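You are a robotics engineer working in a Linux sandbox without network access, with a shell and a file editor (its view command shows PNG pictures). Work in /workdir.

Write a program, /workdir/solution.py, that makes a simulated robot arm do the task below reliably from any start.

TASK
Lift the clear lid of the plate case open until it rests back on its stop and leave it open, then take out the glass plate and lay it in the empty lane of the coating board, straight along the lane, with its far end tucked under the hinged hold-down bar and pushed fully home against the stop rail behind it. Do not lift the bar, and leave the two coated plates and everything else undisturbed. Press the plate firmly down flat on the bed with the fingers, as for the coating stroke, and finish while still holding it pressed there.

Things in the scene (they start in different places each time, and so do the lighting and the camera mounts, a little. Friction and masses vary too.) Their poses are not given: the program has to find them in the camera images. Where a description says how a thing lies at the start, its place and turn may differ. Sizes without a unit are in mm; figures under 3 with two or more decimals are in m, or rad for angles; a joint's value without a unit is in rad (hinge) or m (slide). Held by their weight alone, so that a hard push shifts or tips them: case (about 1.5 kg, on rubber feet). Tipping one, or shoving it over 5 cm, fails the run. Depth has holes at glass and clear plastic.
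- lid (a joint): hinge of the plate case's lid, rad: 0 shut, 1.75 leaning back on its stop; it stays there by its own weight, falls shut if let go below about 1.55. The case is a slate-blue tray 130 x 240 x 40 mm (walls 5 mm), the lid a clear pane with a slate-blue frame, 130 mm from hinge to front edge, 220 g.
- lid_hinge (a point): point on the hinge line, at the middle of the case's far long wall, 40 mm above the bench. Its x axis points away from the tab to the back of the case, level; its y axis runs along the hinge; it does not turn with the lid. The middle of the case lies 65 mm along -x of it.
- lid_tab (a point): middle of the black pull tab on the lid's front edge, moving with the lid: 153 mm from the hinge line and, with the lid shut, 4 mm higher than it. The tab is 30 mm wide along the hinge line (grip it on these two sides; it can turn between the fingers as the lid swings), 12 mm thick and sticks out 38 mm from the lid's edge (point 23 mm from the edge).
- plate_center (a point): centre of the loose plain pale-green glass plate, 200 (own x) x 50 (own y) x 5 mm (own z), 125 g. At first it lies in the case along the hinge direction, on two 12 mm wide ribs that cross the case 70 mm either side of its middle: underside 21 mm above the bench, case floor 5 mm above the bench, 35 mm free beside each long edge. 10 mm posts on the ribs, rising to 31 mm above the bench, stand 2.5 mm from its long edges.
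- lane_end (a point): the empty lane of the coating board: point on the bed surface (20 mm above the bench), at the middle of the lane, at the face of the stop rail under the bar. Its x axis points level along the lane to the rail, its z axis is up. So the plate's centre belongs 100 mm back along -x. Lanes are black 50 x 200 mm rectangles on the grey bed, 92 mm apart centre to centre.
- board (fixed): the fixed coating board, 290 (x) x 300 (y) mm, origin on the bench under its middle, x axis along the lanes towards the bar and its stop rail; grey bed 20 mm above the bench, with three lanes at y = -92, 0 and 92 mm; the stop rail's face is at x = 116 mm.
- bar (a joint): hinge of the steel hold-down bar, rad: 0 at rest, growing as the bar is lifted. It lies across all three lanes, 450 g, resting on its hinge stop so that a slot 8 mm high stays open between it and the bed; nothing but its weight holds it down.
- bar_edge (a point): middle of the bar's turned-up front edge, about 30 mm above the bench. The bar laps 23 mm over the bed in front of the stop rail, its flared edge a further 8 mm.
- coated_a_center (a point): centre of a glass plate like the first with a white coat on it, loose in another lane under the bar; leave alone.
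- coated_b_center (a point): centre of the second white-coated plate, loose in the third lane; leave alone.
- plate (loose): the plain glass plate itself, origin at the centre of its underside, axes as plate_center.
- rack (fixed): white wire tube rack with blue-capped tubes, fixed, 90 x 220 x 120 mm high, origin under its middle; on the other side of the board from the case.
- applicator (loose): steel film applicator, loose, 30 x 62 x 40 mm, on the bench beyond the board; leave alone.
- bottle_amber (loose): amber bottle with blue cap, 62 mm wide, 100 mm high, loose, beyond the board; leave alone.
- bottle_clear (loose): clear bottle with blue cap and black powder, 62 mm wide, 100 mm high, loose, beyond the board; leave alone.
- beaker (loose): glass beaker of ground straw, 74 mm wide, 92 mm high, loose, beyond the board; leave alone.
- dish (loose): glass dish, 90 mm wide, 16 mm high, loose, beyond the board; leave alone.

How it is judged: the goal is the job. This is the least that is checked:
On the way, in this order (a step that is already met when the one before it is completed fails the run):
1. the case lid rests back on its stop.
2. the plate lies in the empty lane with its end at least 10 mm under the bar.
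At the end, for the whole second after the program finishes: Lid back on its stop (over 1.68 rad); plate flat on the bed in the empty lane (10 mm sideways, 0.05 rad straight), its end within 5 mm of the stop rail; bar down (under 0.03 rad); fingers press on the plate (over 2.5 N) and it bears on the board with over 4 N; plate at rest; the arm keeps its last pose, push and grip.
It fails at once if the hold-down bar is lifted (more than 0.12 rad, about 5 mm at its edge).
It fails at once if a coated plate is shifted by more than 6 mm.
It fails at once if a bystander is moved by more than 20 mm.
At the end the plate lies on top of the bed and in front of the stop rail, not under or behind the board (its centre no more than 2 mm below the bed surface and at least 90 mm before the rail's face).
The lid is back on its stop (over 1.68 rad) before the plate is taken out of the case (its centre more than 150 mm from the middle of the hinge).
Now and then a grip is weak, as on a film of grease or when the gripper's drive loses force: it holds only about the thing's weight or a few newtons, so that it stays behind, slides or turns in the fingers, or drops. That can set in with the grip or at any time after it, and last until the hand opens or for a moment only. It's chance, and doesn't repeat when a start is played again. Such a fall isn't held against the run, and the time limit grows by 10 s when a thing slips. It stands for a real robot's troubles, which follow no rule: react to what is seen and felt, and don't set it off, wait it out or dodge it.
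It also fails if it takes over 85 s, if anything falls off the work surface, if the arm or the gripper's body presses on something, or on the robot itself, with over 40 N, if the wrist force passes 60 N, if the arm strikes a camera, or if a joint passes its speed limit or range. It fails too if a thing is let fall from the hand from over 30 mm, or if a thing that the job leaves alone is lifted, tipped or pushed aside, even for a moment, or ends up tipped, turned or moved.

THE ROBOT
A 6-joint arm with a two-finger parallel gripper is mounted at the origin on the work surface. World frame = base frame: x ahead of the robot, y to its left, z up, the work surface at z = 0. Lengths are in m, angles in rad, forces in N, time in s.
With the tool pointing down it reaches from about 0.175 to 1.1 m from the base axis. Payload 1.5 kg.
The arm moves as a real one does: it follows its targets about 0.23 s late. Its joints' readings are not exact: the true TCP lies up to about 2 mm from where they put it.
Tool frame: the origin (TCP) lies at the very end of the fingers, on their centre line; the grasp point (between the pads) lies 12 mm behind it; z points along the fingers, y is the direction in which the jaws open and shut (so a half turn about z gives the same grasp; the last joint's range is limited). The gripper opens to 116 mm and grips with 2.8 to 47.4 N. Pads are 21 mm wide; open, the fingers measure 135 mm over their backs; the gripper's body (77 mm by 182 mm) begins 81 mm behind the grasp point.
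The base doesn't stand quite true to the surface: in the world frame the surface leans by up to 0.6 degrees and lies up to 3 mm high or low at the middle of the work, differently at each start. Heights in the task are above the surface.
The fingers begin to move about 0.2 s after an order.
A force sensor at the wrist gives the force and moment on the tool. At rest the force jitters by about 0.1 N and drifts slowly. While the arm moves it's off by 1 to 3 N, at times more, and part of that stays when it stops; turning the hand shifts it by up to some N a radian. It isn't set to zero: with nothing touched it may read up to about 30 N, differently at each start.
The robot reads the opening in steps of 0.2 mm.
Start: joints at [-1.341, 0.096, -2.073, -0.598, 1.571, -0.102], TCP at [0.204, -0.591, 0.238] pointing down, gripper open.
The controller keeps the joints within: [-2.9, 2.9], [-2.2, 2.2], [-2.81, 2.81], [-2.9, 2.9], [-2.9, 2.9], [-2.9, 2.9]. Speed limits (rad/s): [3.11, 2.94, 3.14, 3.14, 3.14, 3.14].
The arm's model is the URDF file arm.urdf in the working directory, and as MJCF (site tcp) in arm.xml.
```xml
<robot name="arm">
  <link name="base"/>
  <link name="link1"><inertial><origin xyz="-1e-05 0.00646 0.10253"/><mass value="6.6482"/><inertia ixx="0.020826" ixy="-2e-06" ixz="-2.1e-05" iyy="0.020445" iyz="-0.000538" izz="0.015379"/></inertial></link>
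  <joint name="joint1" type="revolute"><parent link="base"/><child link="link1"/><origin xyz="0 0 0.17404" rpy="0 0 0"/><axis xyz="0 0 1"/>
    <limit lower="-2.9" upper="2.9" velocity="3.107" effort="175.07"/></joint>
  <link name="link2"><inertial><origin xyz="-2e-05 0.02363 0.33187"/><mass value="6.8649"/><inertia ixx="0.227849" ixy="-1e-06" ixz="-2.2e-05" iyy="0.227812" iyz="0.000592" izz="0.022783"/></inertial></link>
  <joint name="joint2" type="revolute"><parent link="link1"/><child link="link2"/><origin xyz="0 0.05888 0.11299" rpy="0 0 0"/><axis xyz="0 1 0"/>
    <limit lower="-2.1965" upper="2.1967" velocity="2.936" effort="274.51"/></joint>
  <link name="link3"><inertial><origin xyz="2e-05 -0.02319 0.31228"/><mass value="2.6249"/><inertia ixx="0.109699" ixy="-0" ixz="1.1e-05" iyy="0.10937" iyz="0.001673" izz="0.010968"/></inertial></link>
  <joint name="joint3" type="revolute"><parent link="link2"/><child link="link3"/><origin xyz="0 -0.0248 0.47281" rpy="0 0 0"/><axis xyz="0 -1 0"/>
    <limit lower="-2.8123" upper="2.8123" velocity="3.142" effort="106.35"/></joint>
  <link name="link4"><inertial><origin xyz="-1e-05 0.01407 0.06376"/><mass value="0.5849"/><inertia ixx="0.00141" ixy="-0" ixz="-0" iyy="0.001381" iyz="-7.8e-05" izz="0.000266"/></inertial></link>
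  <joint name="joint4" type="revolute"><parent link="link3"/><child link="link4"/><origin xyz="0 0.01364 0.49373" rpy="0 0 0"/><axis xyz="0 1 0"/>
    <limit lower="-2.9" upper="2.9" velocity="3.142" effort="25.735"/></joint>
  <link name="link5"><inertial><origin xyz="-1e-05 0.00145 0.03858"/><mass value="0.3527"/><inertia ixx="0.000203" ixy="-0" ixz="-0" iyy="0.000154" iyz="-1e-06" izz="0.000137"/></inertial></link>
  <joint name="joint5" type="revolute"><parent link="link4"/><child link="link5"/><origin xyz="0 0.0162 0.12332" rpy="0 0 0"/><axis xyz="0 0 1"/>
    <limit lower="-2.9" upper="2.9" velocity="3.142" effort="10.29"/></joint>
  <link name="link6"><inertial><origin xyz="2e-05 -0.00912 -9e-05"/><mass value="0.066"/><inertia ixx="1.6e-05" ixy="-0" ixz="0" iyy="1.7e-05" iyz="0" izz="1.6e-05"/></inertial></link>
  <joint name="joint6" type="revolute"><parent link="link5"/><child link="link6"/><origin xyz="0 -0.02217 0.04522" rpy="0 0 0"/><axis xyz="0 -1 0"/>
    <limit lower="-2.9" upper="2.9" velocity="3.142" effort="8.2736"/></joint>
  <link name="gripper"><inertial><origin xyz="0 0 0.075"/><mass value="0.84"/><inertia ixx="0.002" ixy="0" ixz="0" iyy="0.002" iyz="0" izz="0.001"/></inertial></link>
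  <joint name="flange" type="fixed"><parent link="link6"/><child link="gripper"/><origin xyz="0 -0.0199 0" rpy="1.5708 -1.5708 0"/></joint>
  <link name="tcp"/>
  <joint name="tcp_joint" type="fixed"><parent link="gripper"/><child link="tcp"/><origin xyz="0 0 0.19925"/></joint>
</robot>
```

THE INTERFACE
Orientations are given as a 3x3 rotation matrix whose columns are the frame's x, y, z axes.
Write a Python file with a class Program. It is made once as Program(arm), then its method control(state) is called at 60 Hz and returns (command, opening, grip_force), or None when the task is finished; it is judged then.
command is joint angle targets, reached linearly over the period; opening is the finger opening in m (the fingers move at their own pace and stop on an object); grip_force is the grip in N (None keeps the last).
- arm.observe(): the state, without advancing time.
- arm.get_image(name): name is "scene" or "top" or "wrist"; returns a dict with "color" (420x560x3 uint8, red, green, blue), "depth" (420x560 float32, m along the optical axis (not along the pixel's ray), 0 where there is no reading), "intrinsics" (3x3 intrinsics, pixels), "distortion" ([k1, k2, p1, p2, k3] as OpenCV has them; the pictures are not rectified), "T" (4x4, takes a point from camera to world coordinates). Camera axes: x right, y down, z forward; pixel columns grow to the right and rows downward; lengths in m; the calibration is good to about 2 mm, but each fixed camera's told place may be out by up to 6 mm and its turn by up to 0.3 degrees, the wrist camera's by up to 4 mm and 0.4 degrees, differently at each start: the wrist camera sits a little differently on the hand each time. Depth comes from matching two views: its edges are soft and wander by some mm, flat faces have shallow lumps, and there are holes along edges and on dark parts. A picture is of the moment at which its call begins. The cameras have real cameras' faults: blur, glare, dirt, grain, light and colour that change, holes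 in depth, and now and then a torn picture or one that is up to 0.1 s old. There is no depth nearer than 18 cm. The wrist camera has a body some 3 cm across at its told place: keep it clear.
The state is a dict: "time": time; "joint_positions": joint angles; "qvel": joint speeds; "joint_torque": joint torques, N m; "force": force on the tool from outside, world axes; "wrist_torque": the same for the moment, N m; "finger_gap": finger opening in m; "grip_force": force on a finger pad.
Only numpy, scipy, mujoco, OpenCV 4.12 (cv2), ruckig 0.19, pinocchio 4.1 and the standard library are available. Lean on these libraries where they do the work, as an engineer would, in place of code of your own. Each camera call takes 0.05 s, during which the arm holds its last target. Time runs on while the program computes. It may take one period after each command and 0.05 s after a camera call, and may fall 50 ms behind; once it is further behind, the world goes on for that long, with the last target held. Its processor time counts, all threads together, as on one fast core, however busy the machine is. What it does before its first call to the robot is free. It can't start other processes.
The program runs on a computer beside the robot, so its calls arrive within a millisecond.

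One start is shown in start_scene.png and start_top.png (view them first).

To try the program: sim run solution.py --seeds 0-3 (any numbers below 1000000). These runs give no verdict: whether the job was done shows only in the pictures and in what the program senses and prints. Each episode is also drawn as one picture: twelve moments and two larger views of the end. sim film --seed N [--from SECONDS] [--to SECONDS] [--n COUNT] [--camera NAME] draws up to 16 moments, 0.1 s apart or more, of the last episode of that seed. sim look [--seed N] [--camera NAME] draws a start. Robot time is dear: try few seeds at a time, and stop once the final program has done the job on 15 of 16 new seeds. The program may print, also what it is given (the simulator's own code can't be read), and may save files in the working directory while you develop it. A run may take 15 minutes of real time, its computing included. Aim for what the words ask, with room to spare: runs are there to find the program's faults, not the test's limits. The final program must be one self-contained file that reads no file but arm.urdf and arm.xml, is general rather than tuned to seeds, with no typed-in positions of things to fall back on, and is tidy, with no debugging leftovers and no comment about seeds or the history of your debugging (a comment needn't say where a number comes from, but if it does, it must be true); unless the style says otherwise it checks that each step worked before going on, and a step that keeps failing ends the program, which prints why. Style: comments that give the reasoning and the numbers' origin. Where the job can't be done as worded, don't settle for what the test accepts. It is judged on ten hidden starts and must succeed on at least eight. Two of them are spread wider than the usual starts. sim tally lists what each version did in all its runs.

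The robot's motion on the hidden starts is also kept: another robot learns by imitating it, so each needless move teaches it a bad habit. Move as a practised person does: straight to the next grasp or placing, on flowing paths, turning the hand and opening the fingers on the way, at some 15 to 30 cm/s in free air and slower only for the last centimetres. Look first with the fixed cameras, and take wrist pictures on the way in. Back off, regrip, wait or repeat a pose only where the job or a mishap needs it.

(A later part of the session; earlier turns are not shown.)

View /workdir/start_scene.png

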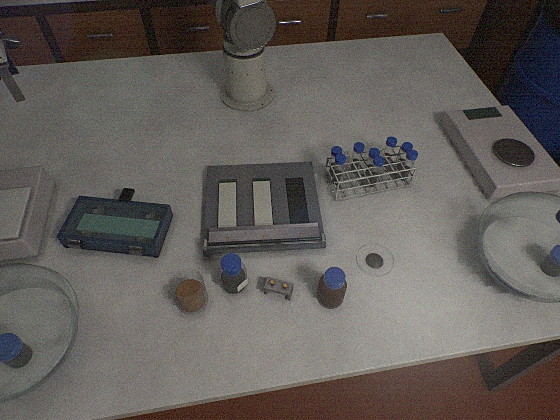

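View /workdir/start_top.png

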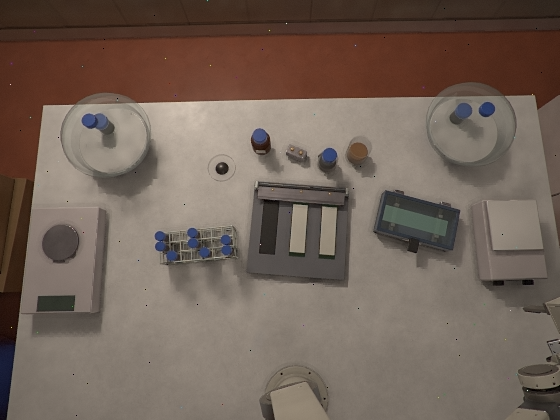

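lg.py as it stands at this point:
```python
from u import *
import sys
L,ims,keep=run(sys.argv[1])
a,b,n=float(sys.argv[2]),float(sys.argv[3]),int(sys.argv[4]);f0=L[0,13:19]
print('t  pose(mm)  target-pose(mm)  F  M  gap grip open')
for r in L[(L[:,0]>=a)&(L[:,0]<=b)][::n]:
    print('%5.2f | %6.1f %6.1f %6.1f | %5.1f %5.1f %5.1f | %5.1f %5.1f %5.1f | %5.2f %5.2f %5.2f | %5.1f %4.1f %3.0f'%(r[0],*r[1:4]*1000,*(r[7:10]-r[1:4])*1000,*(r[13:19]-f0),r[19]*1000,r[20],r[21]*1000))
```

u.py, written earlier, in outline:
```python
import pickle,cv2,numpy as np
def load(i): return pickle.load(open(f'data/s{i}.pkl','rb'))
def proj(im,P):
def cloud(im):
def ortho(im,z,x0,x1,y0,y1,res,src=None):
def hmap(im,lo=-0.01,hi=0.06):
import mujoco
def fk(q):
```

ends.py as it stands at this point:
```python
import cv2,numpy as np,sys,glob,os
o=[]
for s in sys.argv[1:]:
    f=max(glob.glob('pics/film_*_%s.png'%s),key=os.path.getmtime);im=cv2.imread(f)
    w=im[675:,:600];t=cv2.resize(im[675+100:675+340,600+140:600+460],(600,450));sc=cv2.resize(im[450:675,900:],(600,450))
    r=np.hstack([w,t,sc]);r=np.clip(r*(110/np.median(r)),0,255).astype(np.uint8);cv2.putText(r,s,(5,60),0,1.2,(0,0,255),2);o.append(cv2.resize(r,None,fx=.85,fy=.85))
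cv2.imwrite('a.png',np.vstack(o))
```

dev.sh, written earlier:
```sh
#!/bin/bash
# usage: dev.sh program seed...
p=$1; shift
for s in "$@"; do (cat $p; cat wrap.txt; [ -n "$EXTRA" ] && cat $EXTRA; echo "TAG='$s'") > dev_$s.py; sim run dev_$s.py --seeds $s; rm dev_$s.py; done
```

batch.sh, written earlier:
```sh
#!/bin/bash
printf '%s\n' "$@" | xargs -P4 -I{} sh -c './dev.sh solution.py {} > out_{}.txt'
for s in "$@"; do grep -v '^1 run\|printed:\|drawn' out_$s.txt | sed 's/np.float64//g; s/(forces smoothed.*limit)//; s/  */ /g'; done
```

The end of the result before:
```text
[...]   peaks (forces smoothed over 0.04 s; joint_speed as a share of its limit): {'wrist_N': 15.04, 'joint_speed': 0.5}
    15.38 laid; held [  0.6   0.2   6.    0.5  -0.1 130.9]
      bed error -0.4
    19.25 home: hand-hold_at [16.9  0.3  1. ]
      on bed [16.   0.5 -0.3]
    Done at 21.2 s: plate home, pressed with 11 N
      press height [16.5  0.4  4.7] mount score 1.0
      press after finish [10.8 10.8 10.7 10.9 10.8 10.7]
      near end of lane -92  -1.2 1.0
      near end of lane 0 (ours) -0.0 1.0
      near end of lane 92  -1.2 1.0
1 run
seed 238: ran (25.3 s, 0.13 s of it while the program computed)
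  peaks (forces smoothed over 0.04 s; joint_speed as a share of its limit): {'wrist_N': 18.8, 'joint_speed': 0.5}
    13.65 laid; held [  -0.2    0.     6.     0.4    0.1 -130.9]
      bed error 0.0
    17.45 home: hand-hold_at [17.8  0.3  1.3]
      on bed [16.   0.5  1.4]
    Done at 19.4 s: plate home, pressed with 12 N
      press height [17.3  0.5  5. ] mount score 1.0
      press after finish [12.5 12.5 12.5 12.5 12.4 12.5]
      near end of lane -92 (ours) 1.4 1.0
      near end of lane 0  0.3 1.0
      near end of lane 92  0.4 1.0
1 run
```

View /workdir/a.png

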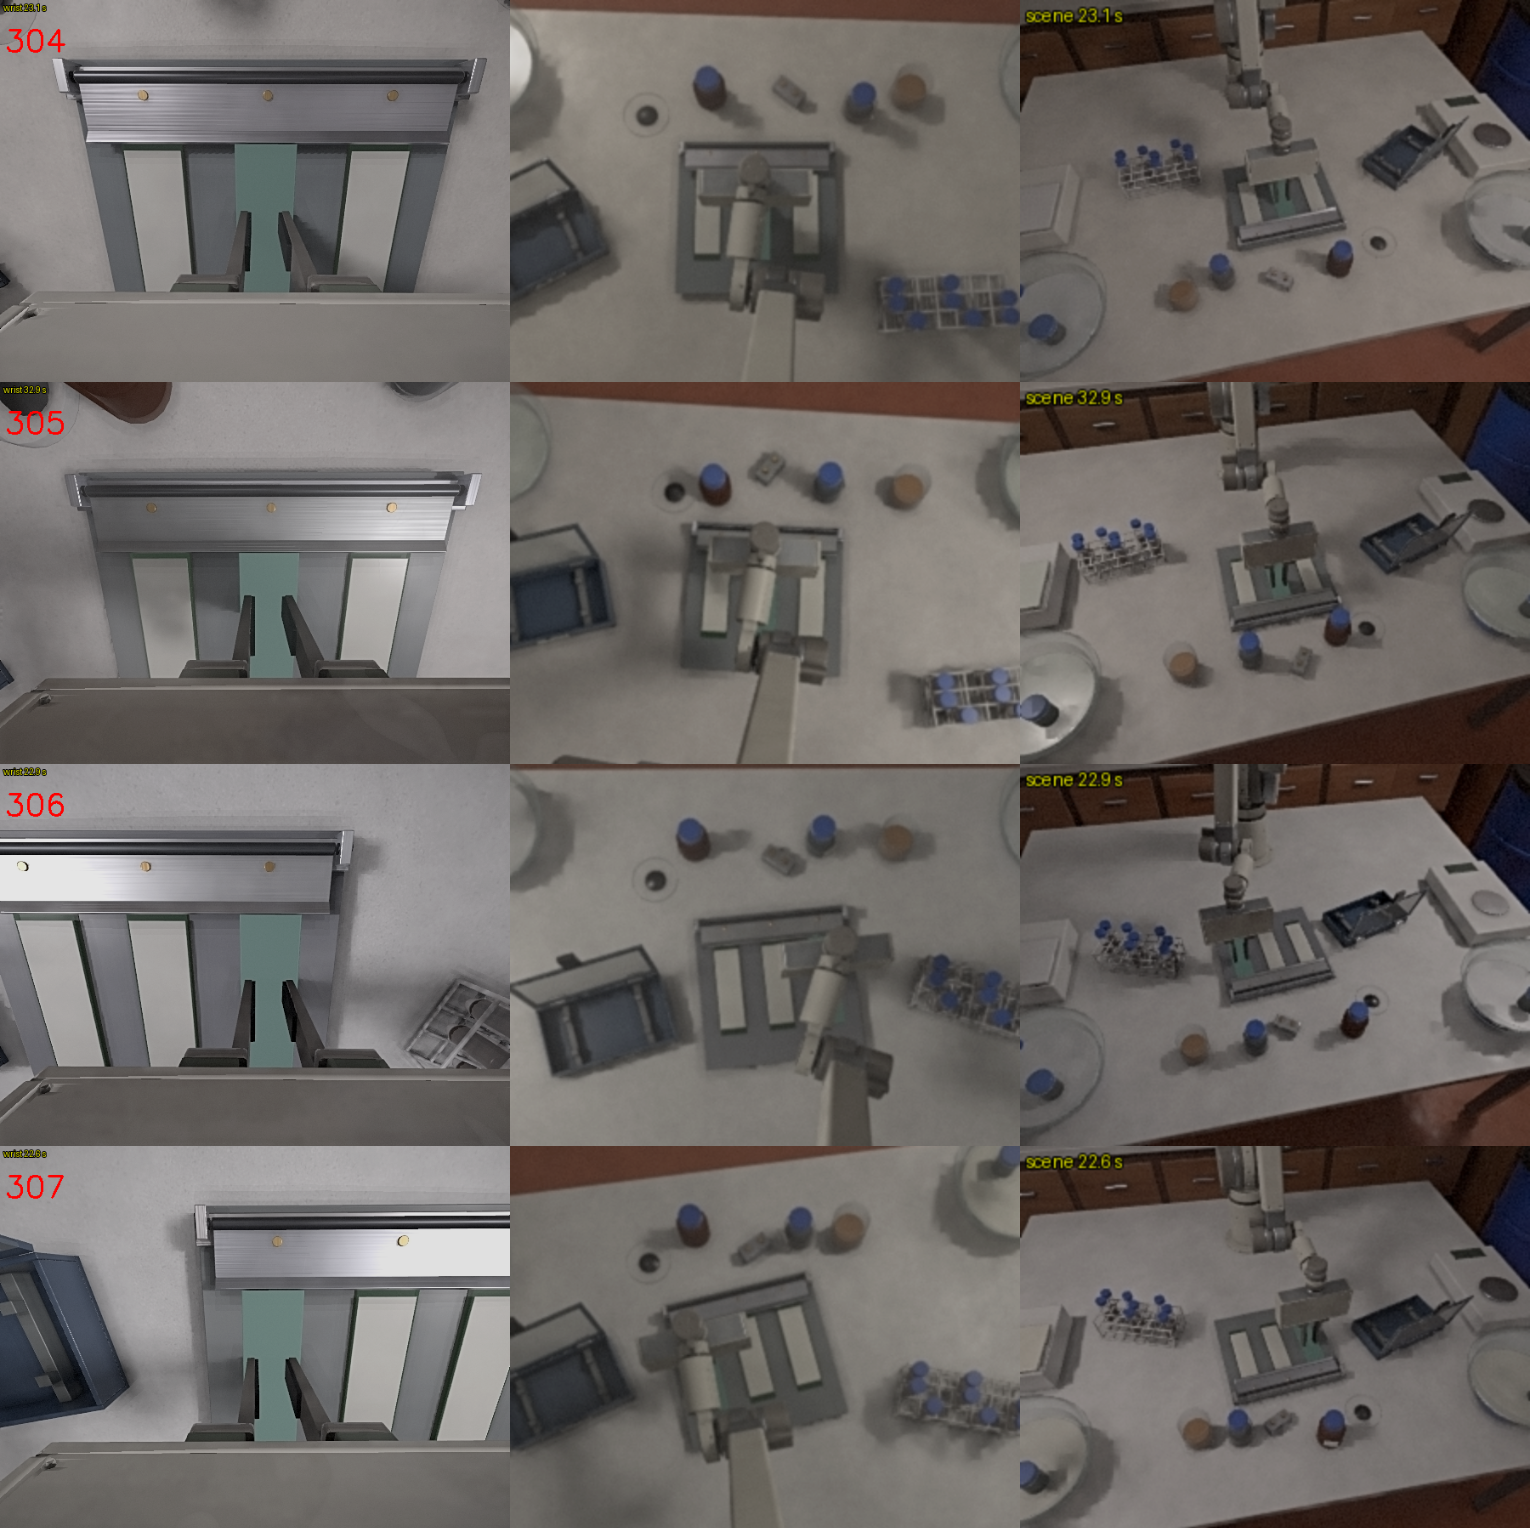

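```bash
cd /workdir && sim film --seed 305 --from 16 --to 30 --n 16 --camera wrist; cp pics/part_*_305.png b.png; ./batch.sh 305; python3 lg.py 305 15.5 20 8
```

View /workdir/b.png

```text
picture: /workdir/pics/part_2_305.png
seed 305: ran (23.37 s, 0.13 s of it while the program computed)
 peaks : {'wrist_N': 17.5, 'joint_speed': 0.5}
 4.57 refine [-3.2 -0. -4.9 10.8 0. 0. ] [((1.0), (-4.9)), ((1.0), (-4.9)), ((1.0), (-4.9))] z=102
 grasp [ 0. -0.8 -5.9 0. 0. -130.9] 0.07 plate [ 501. 423. 19. 1882. 0. 0.]
 10.53 refine [-2.7 1.7 -0. -2.2 0. 0. ] [((1.0), (18.5)), ((1.0), (18.5)), ((1.0), (18.6))] z=108
 grasp [ 0. -0.8 -5.9 0. 0. -130.9] 0.07 plate [ 500. 420. 19. 1880. 0. 0.]
 15.18 refine [ 0.9 -1.9 1. 7.8 0. 0. ] [((1.0), (-3.9)), ((1.0), (-3.9)), ((1.0), (-3.9))] z=64
 16.25 laid; held [ 1. 0.2 6. -0.1 0. 130.9]
 bed error 0.2
 19.97 home: hand-hold_at [16.6 0.2 1.1]
 on bed [16. 0.5 2.4]
 Done at 21.9 s: plate home, pressed with 13 N
 press height [16. 0.3 4.8] mount score 0.97
t  pose(mm)  target-pose(mm)  F  M  gap grip open
15.50 |  497.9    9.8   38.7 |   6.2  -0.9 -15.3 |   0.8   2.8  -0.9 | -0.20 -0.36 -0.36 |  49.6 10.0  30
15.63 |  501.4    9.3   29.4 |   7.1  -1.0  -9.5 |   0.9   2.0  -1.3 | -0.20 -0.37 -0.37 |  49.6 10.0  30
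15.77 |  505.4    8.8   23.0 |   5.1  -0.7  -4.4 |   0.9   2.3  -1.4 | -0.21 -0.37 -0.37 |  49.6 10.0  30
15.90 |  508.8    8.3   20.3 |   1.6  -0.3  -1.7 |   1.0   2.0  -1.1 | -0.20 -0.39 -0.37 |  49.6 10.0  30
16.03 |  510.0    8.2   19.5 |   0.4  -0.1  -0.9 |   0.9   1.8  -1.2 | -0.20 -0.38 -0.37 |  49.6 10.0  58
16.17 |  510.3    8.1   19.2 |   0.1  -0.1  -0.5 |   0.7   2.3  -1.3 | -0.20 -0.37 -0.37 |  49.6 10.0  58
16.30 |  510.8    8.1   19.3 |  -0.4  -0.0  -0.7 |   0.6   2.3   0.9 | -0.20 -0.37 -0.37 |  56.6  0.0  58
16.43 |  510.8    8.1   19.0 |  -0.4  -0.0  -0.9 |   0.5   2.1   0.3 | -0.20 -0.37 -0.37 |  57.9  0.0  58
16.57 |  510.5    8.1   18.5 |  -0.1  -0.1  -0.8 |   1.3   2.3   0.0 | -0.21 -0.38 -0.37 |  58.0  0.0  58
16.70 |  510.6    8.1   18.0 |  -0.1  -0.1  -0.9 |   1.0   2.1   0.6 | -0.21 -0.37 -0.36 |  58.0  0.0  58
16.83 |  510.4    8.1   17.5 |  -0.0  -0.1  -0.8 |   0.9   2.1   0.4 | -0.21 -0.37 -0.37 |  58.0  0.0  58
16.97 |  510.4    8.1   17.0 |   0.0  -0.1  -0.8 |   0.4   1.9   0.5 | -0.20 -0.37 -0.38 |  58.0  0.0  58
17.10 |  510.3    8.1   16.5 |   0.1  -0.1  -0.7 |   0.9   2.1   0.2 | -0.20 -0.37 -0.37 |  58.0  0.0  58
17.23 |  510.4    8.1   16.3 |  -0.0   0.0   0.5 |  -9.4   4.2  14.5 | -0.16  1.84 -0.69 |  58.0  7.1  58
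17.37 |  510.4    8.1   16.3 |  -0.0   0.0   3.7 |  -9.2   4.1  14.6 | -0.18  1.82 -0.69 |  58.0  7.1  58
17.50 |  510.6    8.0   16.7 |  -0.3   0.1   0.7 |   1.1   1.6   0.7 | -0.20 -0.41 -0.37 |  58.0  0.0  30
17.63 |  510.6    7.7   17.6 |  -0.3   0.4  -0.2 |   0.7   2.2   0.3 | -0.20 -0.37 -0.37 |  58.0  0.0  30
17.77 |  510.6    7.7   17.6 |  -0.3   0.4  -0.2 |   0.8   2.1   0.2 | -0.20 -0.37 -0.38 |  53.6  0.0  30
17.90 |  510.6    7.8   17.6 |  -0.3   0.3  -0.2 |   0.8   2.3   0.0 | -0.21 -0.37 -0.37 |  49.7 10.0  30
18.03 |  510.6    7.8   17.6 |   0.6   0.3  -0.2 |   0.8   2.4   0.1 | -0.20 -0.37 -0.36 |  49.7 10.0  30
18.17 |  510.7    7.8   17.6 |   7.1   0.5  -0.0 |   0.5   2.1  -0.1 | -0.20 -0.32 -0.37 |  49.7 10.0  30
18.30 |  514.7    7.3   19.0 |  11.1   1.1  -1.3 |   0.0   2.5  -1.3 | -0.19 -0.35 -0.37 |  49.7 10.0  30
18.43 |  522.3    6.4   19.8 |  11.5   2.2  -1.9 |   1.0   2.4  -1.4 | -0.20 -0.37 -0.38 |  49.7 10.0  30
18.57 |  529.3    6.4   18.8 |  12.4   2.3  -0.7 |   1.2   2.3  -1.6 | -0.20 -0.36 -0.37 |  49.7 10.0  30
18.70 |  536.6    7.6   18.2 |  12.9   1.4   0.1 |   0.6   2.3  -1.6 | -0.20 -0.36 -0.37 |  49.7 10.0  30
18.83 |  544.3    8.4   18.3 |   8.1   0.6   0.1 |   0.4   2.0  -1.8 | -0.19 -0.39 -0.37 |  49.7 10.0  30
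18.97 |  549.8    8.9   18.5 |   3.3   0.1  -0.1 |   0.6   1.7  -1.6 | -0.20 -0.40 -0.37 |  49.7 10.0  30
19.10 |  551.7    9.1   18.3 |   3.4  -0.0   0.0 |   0.5   1.7  -1.3 | -0.21 -0.36 -0.37 |  49.7 10.0  30
19.23 |  553.4    9.1   18.3 |   3.7  -0.0   0.1 |   0.7   2.0  -1.3 | -0.21 -0.37 -0.37 |  49.7 10.0  30
19.37 |  555.6    9.2   18.4 |   3.5   0.0  -0.0 |   0.8   2.1  -1.2 | -0.19 -0.37 -0.38 |  49.7 10.0  30
19.50 |  557.7    9.2   18.4 |   3.4   0.0  -0.0 |   0.5   2.4  -1.4 | -0.20 -0.37 -0.38 |  49.7 10.0  30
19.63 |  559.6    9.2   18.3 |   3.5   0.0   0.1 |  -2.8   1.3  -1.2 | -0.31  0.43 -0.35 |  49.7 10.0  30
19.77 |  559.8    9.3   17.4 |  -0.2  -0.0   0.3 | -11.3   2.0  10.9 | -0.21  2.24 -0.26 |  49.7 10.0  58
19.90 |  559.9    9.3   17.4 |  -0.3  -0.0   0.3 |  -9.9   1.8   9.2 | -0.27  1.91 -0.41 |  49.7 10.0  58
```

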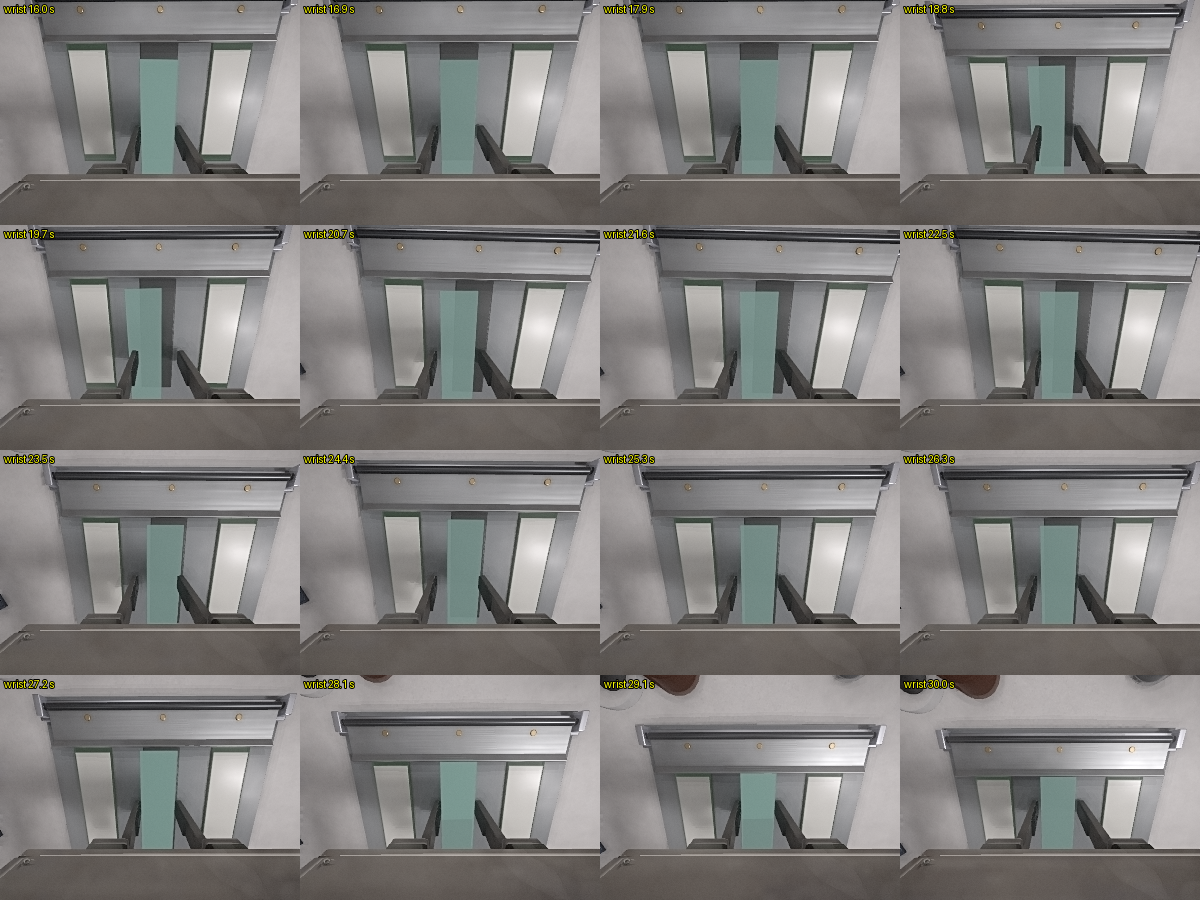

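```bash
cd /workdir && cat > off.txt <<'E'
_P3=Program
class Program(_P3):
    _first=True
    def plan_slide(s):
        y,h=super().plan_slide();return y+.017,h
    def push_home(s):
        if s._first: s._first=False;s.slide_y-=.017;s.plate_strayed=True
        yield from super().push_home()
E
cp data/r305.pkl data/r305a.pkl; EXTRA=off.txt ./dev.sh solution.py 305 | grep -v 'printed:\|drawn\|refine\|grasp'; python3 lg.py 305 18 22.5 6
cat > ov.py <<'E'
from u import *
import sys
for tag in sys.argv[1:]:
    L,ims,keep=run(tag);t,z,gap,op,fz=L[:,0],L[:,3]*1e3,L[:,19],L[:,21],L[:,15]
    bed=keep['board'][2,3]*1e3+20
    g=np.where((abs(gap[1:]-.05)<.001)&(gap[:-1]>=.051)&(op[1:]<.04)&(z[1:]<bed+5))[0]
    for i in g:
        j=i+np.argmax(op[i:]>.05)
        print(tag,'t %.1f tips at grip %.1f, in slide max %.1f min %.1f'%(t[i],z[i+3]-bed,z[i:j].max()-bed,z[i+20:j].min()-bed))
E
python3 ov.py 2 5 6 7 8 11 12 13 14 15 16 18 103 236 238 305a 305
```

```text
seed 305: ran (25.19 s, 0.17 s of it while the program computed)
  peaks (forces smoothed over 0.04 s; joint_speed as a share of its limit): {'wrist_N': 18.49, 'joint_speed': 0.5}
    16.24 laid; held [  1.    0.2   6.    0.2  -0.  130.9]
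      on bed [-32.   17.1   0.2]
      bed error 0.2
    21.81 home: hand-hold_at [17.7 -0.8  1.1]
      on bed [16.  -0.4  2.5]
    Done at 23.7 s: plate home, pressed with 13 N
      press height [16.9 -0.8  4.9] mount score 0.97
1 run
t  pose(mm)  target-pose(mm)  F  M  gap grip open
18.01 |  510.1   24.1   18.7 |   1.1   1.0  -0.2 |   0.9   2.3   0.3 | -0.20 -0.37 -0.37 |  61.9  0.0  62
18.11 |  510.6   24.1   18.6 |   0.6   1.1  -0.5 |   0.7   2.1   0.2 | -0.20 -0.37 -0.37 |  61.9  0.0  62
18.21 |  510.8   24.1   18.5 |   0.4   1.1  -0.7 |   0.5   2.1   0.7 | -0.20 -0.38 -0.36 |  61.9  0.0  62
18.31 |  511.0   24.0   18.2 |   0.2   1.1  -0.8 |   0.6   2.2   0.2 | -0.21 -0.36 -0.37 |  61.9  0.0  62
18.41 |  511.1   24.0   17.9 |   0.1   1.1  -0.8 |   0.7   2.2   0.5 | -0.20 -0.38 -0.37 |  61.9  0.0  62
18.51 |  511.1   24.2   17.5 |   0.0   0.9  -0.8 |   0.7   2.0   0.2 | -0.20 -0.37 -0.36 |  61.9  0.0  62
18.61 |  511.2   24.7   17.1 |   0.0   0.4  -0.8 |   1.1   2.0  -0.1 | -0.19 -0.38 -0.37 |  61.9  0.0  62
18.71 |  511.2   25.0   16.8 |   0.0   0.1  -0.8 |   1.2   2.0   0.2 | -0.20 -0.38 -0.36 |  61.9  0.0  62
18.81 |  511.2   25.1   16.4 |   0.0   0.0  -0.8 |   0.8   2.0   0.3 | -0.20 -0.37 -0.38 |  61.9  0.0  62
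18.91 |  511.2   25.1   16.3 |  -0.0   0.0   0.1 |  -7.9   3.0  13.1 | -0.46  1.56 -0.65 |  61.9  6.5  62
19.01 |  511.2   25.1   16.3 |  -0.0  -0.0   2.0 |  -8.3   2.4  13.3 | -0.56  1.64 -0.66 |  61.9  6.6  62
19.11 |  511.3   25.1   16.3 |  -0.0  -0.0   4.4 |  -8.1   2.4  13.3 | -0.56  1.66 -0.66 |  61.9  6.6  62
19.21 |  511.5   25.3   16.6 |  -0.3  -0.1   0.7 |   1.3   2.1   0.3 | -0.19 -0.42 -0.37 |  61.9  0.0  30
19.31 |  511.5   25.3   17.4 |  -0.2  -0.1  -0.1 |   0.6   2.0   0.4 | -0.19 -0.37 -0.37 |  61.9  0.0  30
19.41 |  511.4   25.3   17.5 |  -0.2  -0.1  -0.1 |   1.0   2.3   0.2 | -0.19 -0.38 -0.37 |  61.9  0.0  30
19.51 |  511.4   25.3   17.5 |  -0.2  -0.1  -0.1 |   0.7   2.5   0.2 | -0.20 -0.37 -0.37 |  54.0  0.0  30
19.61 |  511.4   25.3   17.5 |  -0.2  -0.1  -0.1 |   0.8   2.4   0.3 | -0.20 -0.38 -0.37 |  49.7 10.0  30
19.71 |  511.4   25.3   17.5 |  -0.2  -0.2  -0.1 |   0.8   2.5   0.2 | -0.19 -0.37 -0.36 |  49.7 10.0  30
19.81 |  511.4   25.3   17.5 |   1.6  -0.9  -0.1 |   0.9   2.6  -0.0 | -0.20 -0.37 -0.37 |  49.7 10.0  30
19.91 |  511.5   25.3   17.5 |   6.6  -2.8   0.0 |   0.2   2.4  -0.4 | -0.21 -0.33 -0.38 |  49.7 10.0  30
20.01 |  513.6   25.1   18.3 |  10.1  -4.9  -0.6 |   0.7   2.2  -1.4 | -0.19 -0.33 -0.37 |  49.7 10.0  30
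20.11 |  518.8   24.7   19.8 |  10.5  -6.6  -2.0 |   0.9   2.4  -1.3 | -0.19 -0.37 -0.37 |  49.7 10.0  30
20.21 |  524.0   23.1   19.6 |  10.9  -7.2  -1.7 |   1.0   2.1  -1.5 | -0.19 -0.37 -0.38 |  49.7 10.0  30
20.31 |  528.9   20.4   18.8 |  11.6  -6.7  -0.7 |   0.3   2.0  -1.7 | -0.20 -0.37 -0.38 |  49.7 10.0  30
20.41 |  533.9   17.4   18.2 |  12.1  -5.9  -0.1 |   0.5   2.0  -1.3 | -0.20 -0.37 -0.37 |  49.7 10.0  30
20.51 |  539.3   14.7   18.1 |  11.7  -5.1   0.2 |   1.0   2.3  -1.7 | -0.20 -0.37 -0.37 |  49.7 10.0  30
20.61 |  544.7   12.3   18.2 |   7.8  -3.3   0.1 |   0.9   2.4  -1.3 | -0.20 -0.38 -0.36 |  49.7 10.0  30
20.71 |  549.1   10.5   18.4 |   3.7  -1.5  -0.1 |   0.8   1.8  -1.7 | -0.22 -0.39 -0.38 |  49.7 10.0  30
20.81 |  551.2    9.7   18.4 |   3.0  -0.6  -0.1 |   0.6   2.0  -1.8 | -0.21 -0.38 -0.37 |  49.7 10.0  30
20.91 |  552.2    9.4   18.3 |   3.5  -0.3   0.1 |   0.9   2.3  -1.3 | -0.20 -0.36 -0.38 |  49.7 10.0  30
21.01 |  553.6    9.2   18.3 |   3.6  -0.1   0.1 |   1.1   2.1  -1.5 | -0.21 -0.37 -0.37 |  49.7 10.0  30
21.11 |  555.2    9.1   18.3 |   3.5   0.1   0.0 |   0.9   2.2  -1.7 | -0.20 -0.37 -0.38 |  49.7 10.0  30
21.21 |  556.8    8.9   18.4 |   3.4   0.3  -0.0 |   0.8   2.2  -1.7 | -0.19 -0.36 -0.37 |  49.7 10.0  30
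21.31 |  558.3    8.7   18.3 |   3.4   0.5  -0.0 |   0.5   2.2  -1.2 | -0.21 -0.37 -0.37 |  49.7 10.0  30
21.41 |  559.8    8.6   18.3 |   3.4   0.7   0.0 |   0.6   2.0  -1.5 | -0.21 -0.37 -0.38 |  49.7 10.0  30
21.51 |  560.7    8.5   17.9 |   4.0   0.8   0.4 |  -1.8   2.5  -0.9 | -0.21  0.23 -0.35 |  49.7 10.0  30
21.61 |  560.9    8.4   17.4 |  -0.2   0.0   0.3 | -11.9   3.1  11.6 |  0.03  2.40 -0.28 |  49.7 10.0  58
21.71 |  561.0    8.4   17.3 |  -0.2   0.0   0.3 | -12.7   3.1  12.7 |  0.03  2.62 -0.28 |  49.7 10.0  58
21.81 |  561.2    8.4   17.4 |  -0.5   0.1   0.2 |   0.9   1.6  -0.0 | -0.23 -0.37 -0.36 |  54.1  0.0  58
21.91 |  561.2    8.4   17.4 |  -0.5   0.0   1.0 |   0.7   2.3   0.3 | -0.20 -0.37 -0.37 |  57.5  0.0  58
22.01 |  561.2    8.4   17.4 |  -0.5   0.0   4.5 |   0.7   2.0   0.2 | -0.20 -0.38 -0.37 |  57.9  0.0  58
22.11 |  561.2    8.4   17.5 |  -0.5   0.0   6.7 |   0.0   2.3  -0.4 | -0.20 -0.36 -0.37 |  58.0  0.0  58
22.21 |  562.4    8.2   20.1 |  -1.7   0.2   4.3 |   0.2   1.9   0.1 | -0.21 -0.37 -0.37 |  58.0  0.0  58
22.36 |  563.6    8.2   24.2 |  -2.8   0.3  -0.1 |   1.0   2.1   0.1 | -0.20 -0.37 -0.36 |  58.0  0.0  24
22.46 |  563.6    8.2   25.2 |  -2.9   0.3  -1.4 |   0.8   2.2   0.1 | -0.19 -0.37 -0.37 |  58.0  0.0  24
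2 t 11.7 tips at grip -2.0, in slide max 56.0 min -2.0
2 t 17.7 tips at grip 1.3, in slide max 3.3 min 1.3
5 t 11.7 tips at grip -3.0, in slide max 52.6 min -3.0
5 t 17.7 tips at grip 1.1, in slide max 3.8 min 1.1
6 t 11.7 tips at grip -2.8, in slide max 52.6 min -2.8
6 t 17.7 tips at grip 1.2, in slide max 3.4 min 1.2
7 t 15.7 tips at grip -4.6, in slide max 54.3 min -4.6
7 t 21.1 tips at grip 1.1, in slide max 3.5 min 1.2
8 t 9.8 tips at grip -5.3, in slide max 50.9 min -5.3
8 t 17.4 tips at grip 2.2, in slide max 49.8 min 1.7
8 t 21.6 tips at grip 1.1, in slide max 3.6 min 1.1
11 t 9.5 tips at grip -3.4, in slide max 51.8 min -3.5
11 t 16.9 tips at grip -3.9, in slide max 52.8 min -3.9
11 t 23.0 tips at grip 1.4, in slide max 3.1 min 1.4
12 t 11.8 tips at grip -4.2, in slide max 50.8 min -4.3
12 t 25.3 tips at grip 1.5, in slide max 2.7 min 1.5
13 t 9.4 tips at grip -3.5, in slide max 51.6 min -3.1
13 t 15.2 tips at grip 1.2, in slide max 4.2 min 1.2
13 t 17.4 tips at grip 2.1, in slide max 2.1 min 2.1
13 t 22.5 tips at grip 1.1, in slide max 3.6 min 1.1
13 t 29.1 tips at grip 1.1, in slide max 3.6 min 1.1
14 t 11.7 tips at grip -1.7, in slide max 53.0 min -1.8
14 t 20.3 tips at grip -19.0, in slide max 54.9 min -19.0
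14 t 25.5 tips at grip 1.2, in slide max 3.7 min 1.2
15 t 9.5 tips at grip -1.4, in slide max 50.7 min -1.1
15 t 18.9 tips at grip 1.5, in slide max 53.0 min 1.5
15 t 23.3 tips at grip 1.2, in slide max 3.6 min 1.2
16 t 9.4 tips at grip -2.7, in slide max 50.0 min -2.7
16 t 17.7 tips at grip 1.8, in slide max 51.5 min 1.8
16 t 22.1 tips at grip 1.2, in slide max 3.4 min 1.2
18 t 11.7 tips at grip -0.9, in slide max 49.1 min -0.9
18 t 18.0 tips at grip 1.1, in slide max 3.8 min 1.1
Traceback (most recent call last):
  File "/workdir/ov.py", line 9, in <module>
    print(tag,'t %.1f tips at grip %.1f, in slide max %.1f min %.1f'%(t[i],z[i+3]-bed,z[i:j].max()-bed,z[i+20:j].min()-bed))
                                                                                                       ~~~~~~~~~~~~~^^
ValueError: zero-size array to reduction operation minimum which has no identity
```

```bash
cd /workdir && sim run solution.py --seeds 308-311 | grep -v 'printed:\|drawn' | sed 's/(forces smoothed.*limit)//'; python3 ends.py 308 309 310 311
```

View /workdir/a.png

```text
seed 308: ran (28.08 s, 0.17 s of it while the program computed)
  peaks : {'wrist_N': 17.32, 'joint_speed': 0.49}
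    At 10.1 s: the plate slipped out of the fingers; trying again
    Done at 26.8 s: plate home, pressed with 12 N
seed 309: ran (24.8 s, 0.17 s of it while the program computed)
  peaks : {'wrist_N': 24.13, 'joint_speed': 0.5}
    Done at 23.5 s: plate home, pressed with 10 N
seed 310: ran (20.84 s, 0.16 s of it while the program computed)
  peaks : {'wrist_N': 20.72, 'joint_speed': 0.5}
    Done at 19.5 s: plate home, pressed with 13 N
seed 311: ran (20.57 s, 0.17 s of it while the program computed)
  peaks : {'wrist_N': 17.82, 'joint_speed': 0.49}
    Done at 19.3 s: plate home, pressed with 11 N
4 run
```

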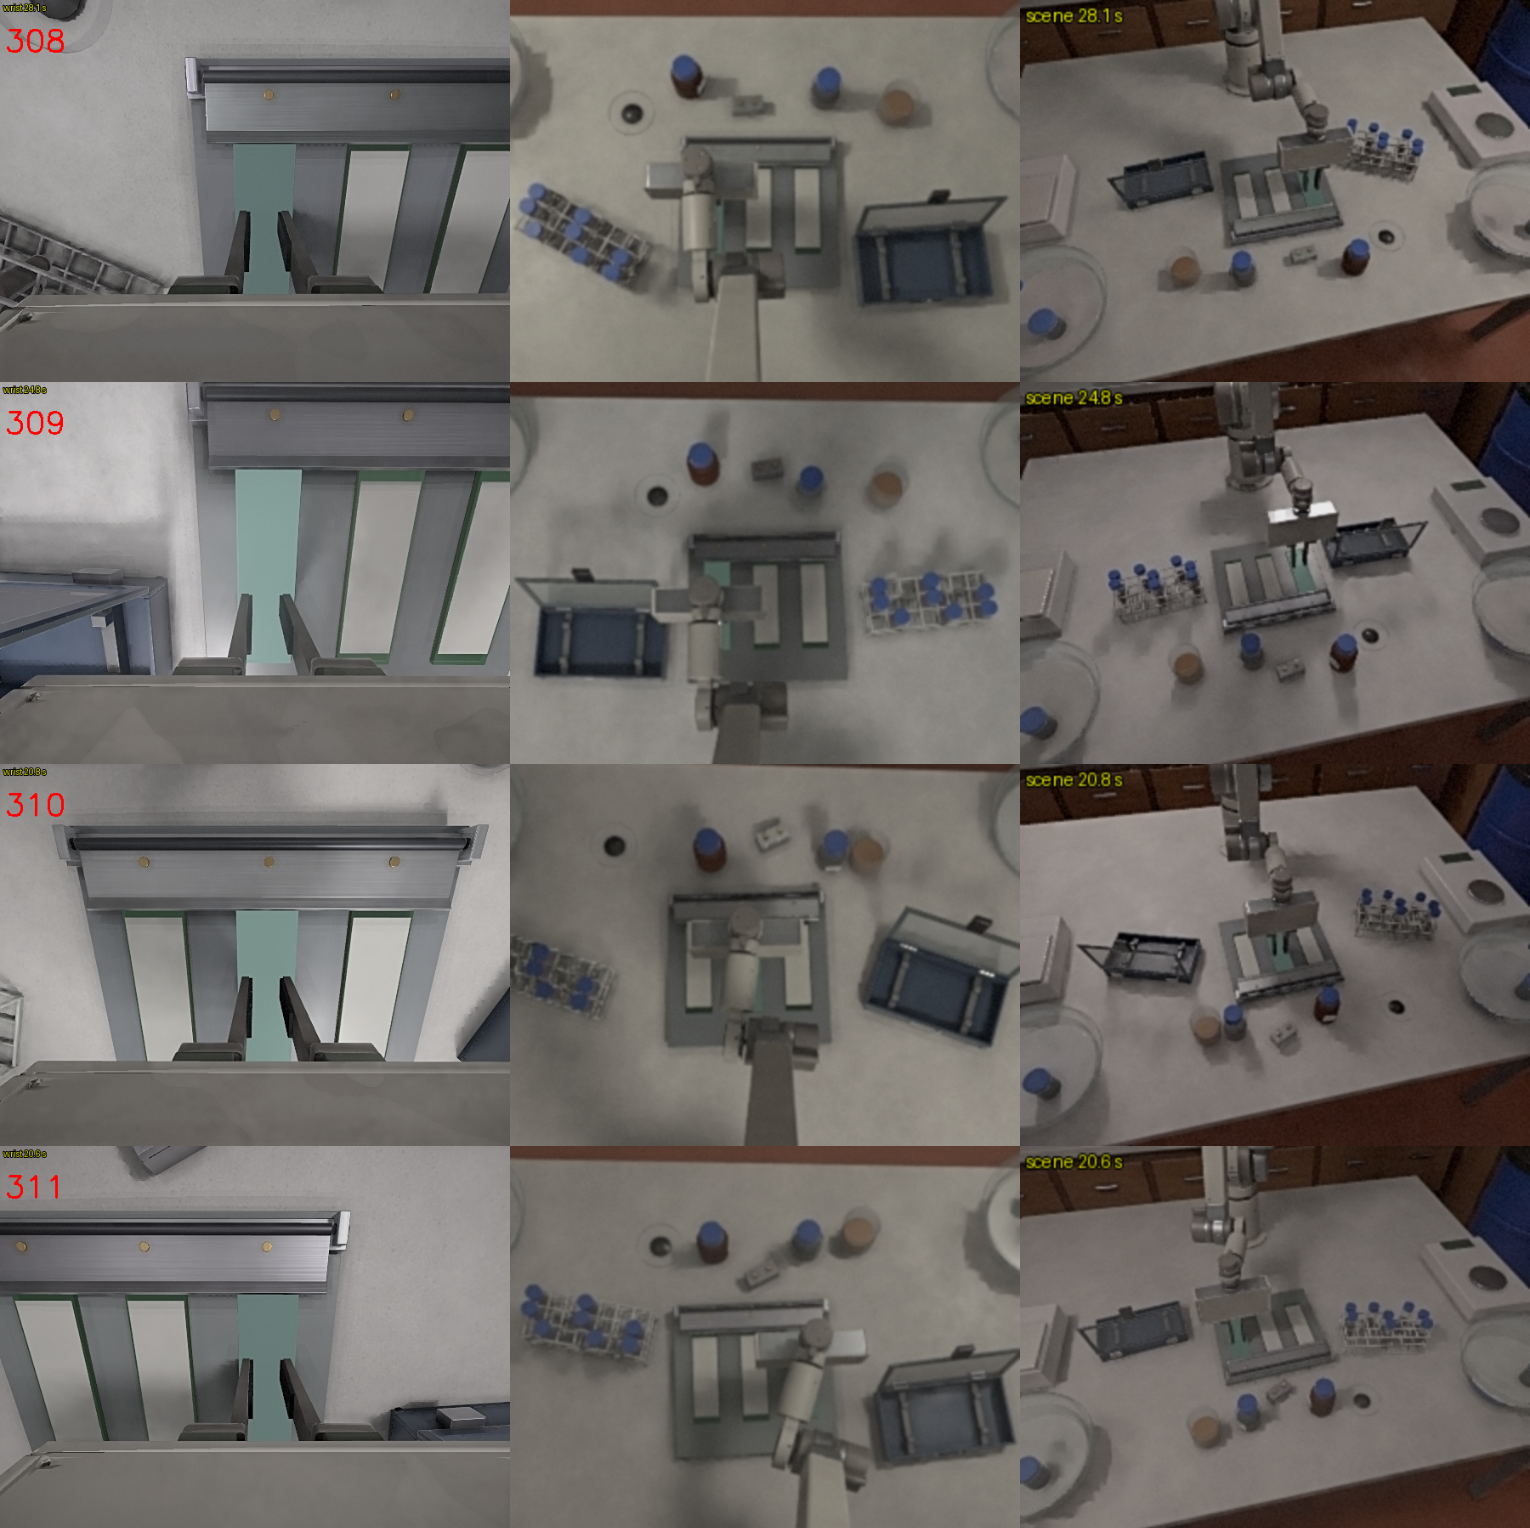

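```bash
cd /workdir && sim run solution.py --seeds 312-315 | grep -v 'printed:\|drawn' | sed 's/(forces smoothed.*limit)//'; python3 ends.py 312 313 314 315; sim tally
```

View /workdir/a.png

```text
seed 312: ran (22.96 s, 0.17 s of it while the program computed)
  peaks : {'wrist_N': 18.71, 'joint_speed': 0.5}
    Done at 21.7 s: plate home, pressed with 14 N
seed 313: ran (23.66 s, 0.17 s of it while the program computed)
  peaks : {'wrist_N': 17.21, 'joint_speed': 0.5}
    Done at 22.4 s: plate home, pressed with 12 N
seed 314: ran (20.72 s, 0.18 s of it while the program computed)
  peaks : {'wrist_N': 16.3, 'joint_speed': 0.49}
    Done at 19.4 s: plate home, pressed with 13 N
seed 315: ran (29.98 s, 0.17 s of it while the program computed)
  peaks : {'wrist_N': 17.48, 'joint_speed': 0.5}
    At 12.1 s: the plate slipped out of the fingers; trying again
    Done at 28.7 s: plate home, pressed with 13 N
4 run
versions 1-33: 65 runs
version 34, dev_18.py: 1 runs, on seeds 18; peak wrist force 19 N, highest fall 2 mm, largest shift of a thing to be left alone 0 mm
version 35, solution.py: 4 runs, on seeds 100-103; peak wrist force 19 N, highest fall 2 mm, largest shift of a thing to be left alone 0 mm
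version 36, dev_103.py: 1 runs, on seeds 103; peak wrist force 0 N, highest fall 0 mm, largest shift of a thing to be left alone 0 mm
version 37, dev_103.py: 1 runs, on seeds 103; peak wrist force 20 N, highest fall 3 mm, largest shift of a thing to be left alone 0 mm
version 38, surv.py: 32 runs, on seeds 200-231; peak wrist force 0 N, highest fall 0 mm, largest shift of a thing to be left alone 0 mm
version 39, dev_223.py: 1 runs, on seeds 223; peak wrist force 0 N, highest fall 0 mm, largest shift of a thing to be left alone 0 mm
version 40, surv.py: 32 runs, on seeds 223,232-250,252-263; peak wrist force 0 N, highest fall 0 mm, largest shift of a thing to be left alone 0 mm
version 41, solution.py as it stands: 16 runs, on seeds 300-315; peak wrist force 24 N, highest fall 6 mm, largest shift of a thing to be left alone 0 mm
version 42, dev_236.py: 1 runs, on seeds 236; peak wrist force 15 N, highest fall 1 mm, largest shift of a thing to be left alone 0 mm
version 43, dev_238.py: 1 runs, on seeds 238; peak wrist force 19 N, highest fall 2 mm, largest shift of a thing to be left alone 0 mm
version 44, dev_305.py: 1 runs, on seeds 305; peak wrist force 18 N, highest fall 2 mm, largest shift of a thing to be left alone 0 mm
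version 45, dev_305.py: 1 runs, on seeds 305; peak wrist force 18 N, highest fall 2 mm, largest shift of a thing to be left alone 0 mm
```

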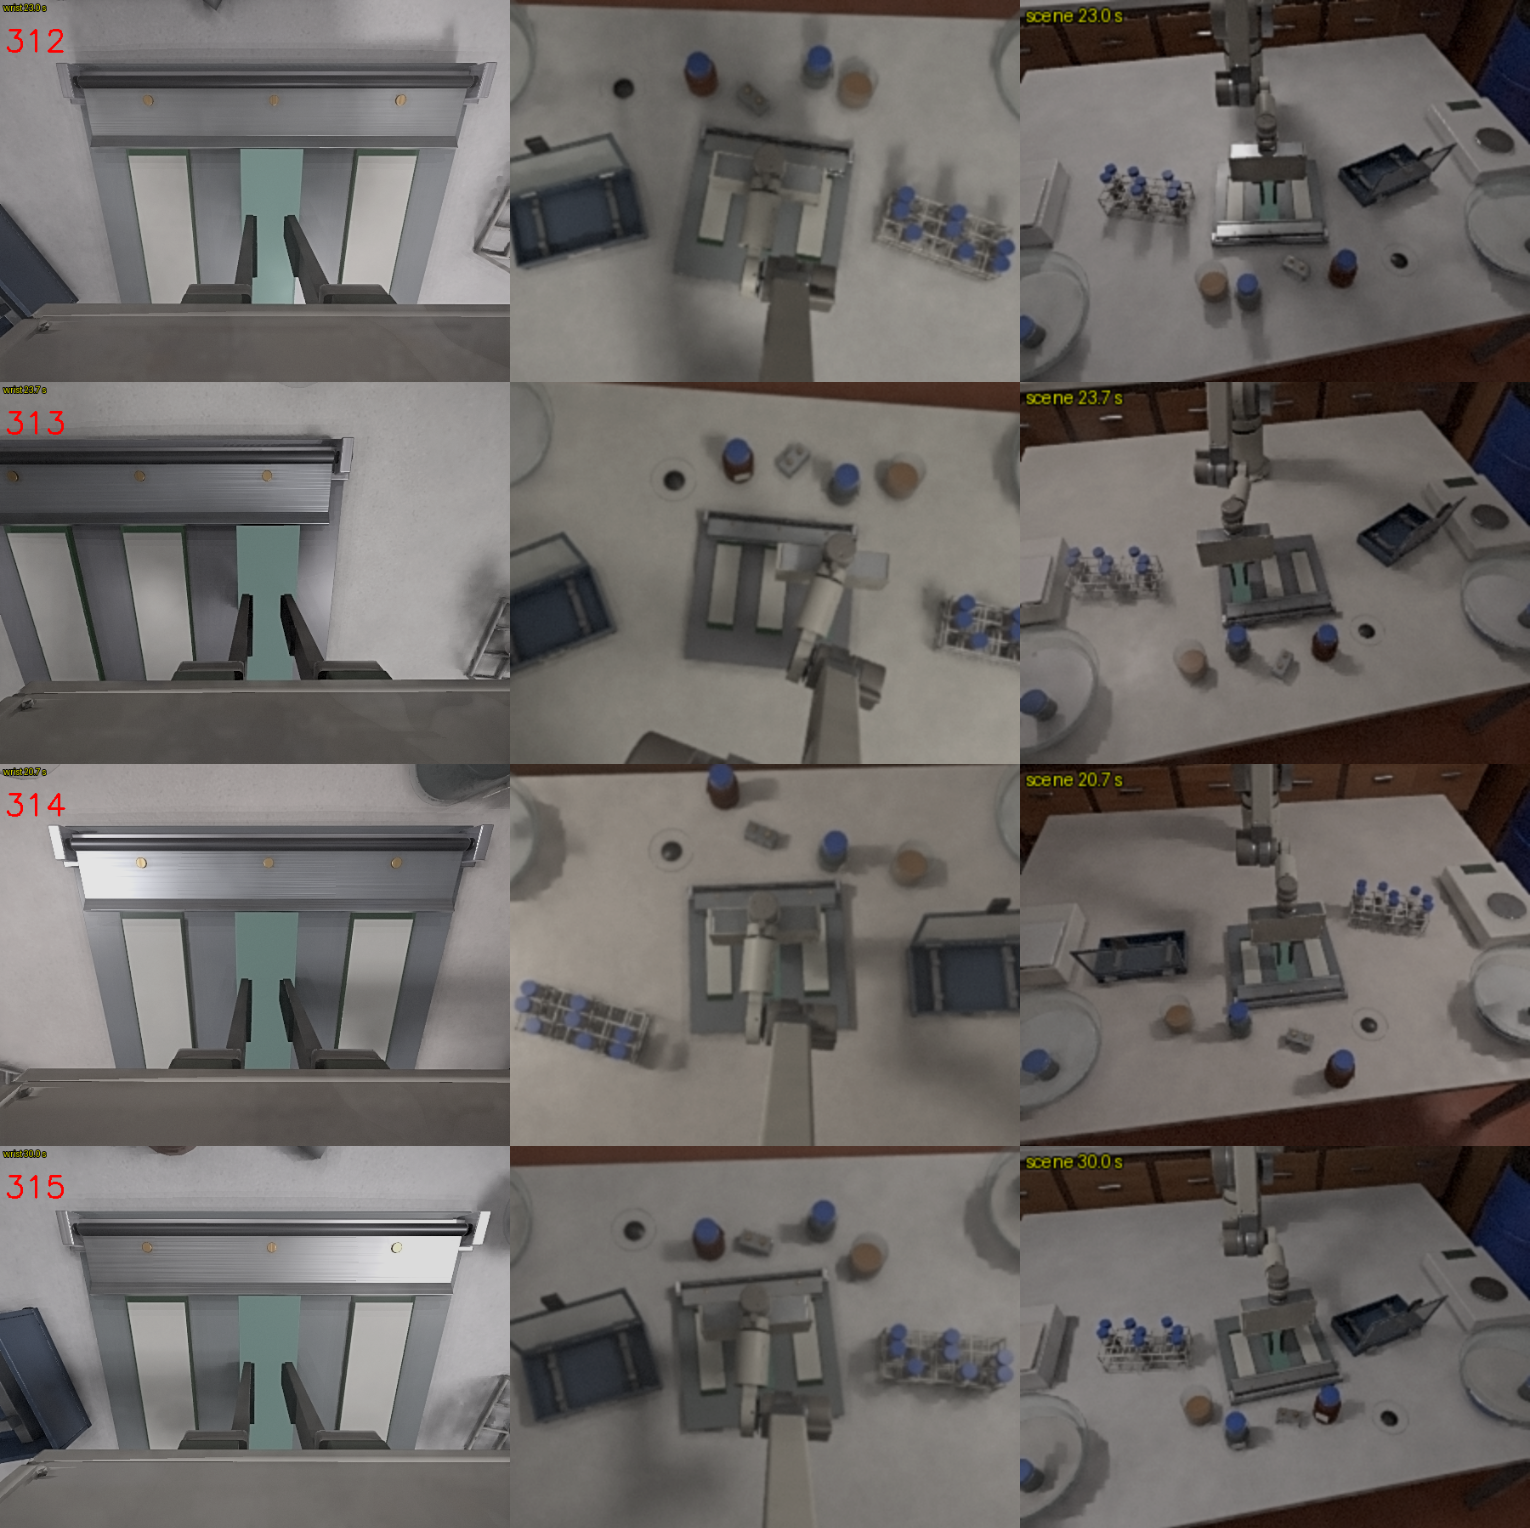

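```bash
cd /workdir && awk 'length>120{print NR}' solution.py; grep -n "open(\|from_xml\|^import\|^from\|seed\|print(" solution.py; wc -l solution.py; sim tally | grep "as it stands"
```

```text
21:from collections import Counter
22:from itertools import product
24:import cv2
25:import mujoco
26:import numpy as np
27:from numpy.linalg import inv, norm
28:from ruckig import InputParameter, Ruckig, Trajectory
29:from scipy.optimize import least_squares
30:from scipy.spatial.transform import Rotation
478:        self.model = mujoco.MjModel.from_xml_path("arm.xml")
640:            print(f"Stopped at {state['time']:.1f} s: {why}")
657:                print(f"At {self.hand.state['time']:.1f} s: {mishap}; trying again")
1057:                print(f"Done at {hand.state['time']:.1f} s: plate home, pressed with {push():.0f} N")
1060 solution.py
version 41, solution.py as it stands: 16 runs, on seeds 300-315; peak wrist force 24 N, highest fall 6 mm, largest shift of a thing to be left alone 0 mm
```

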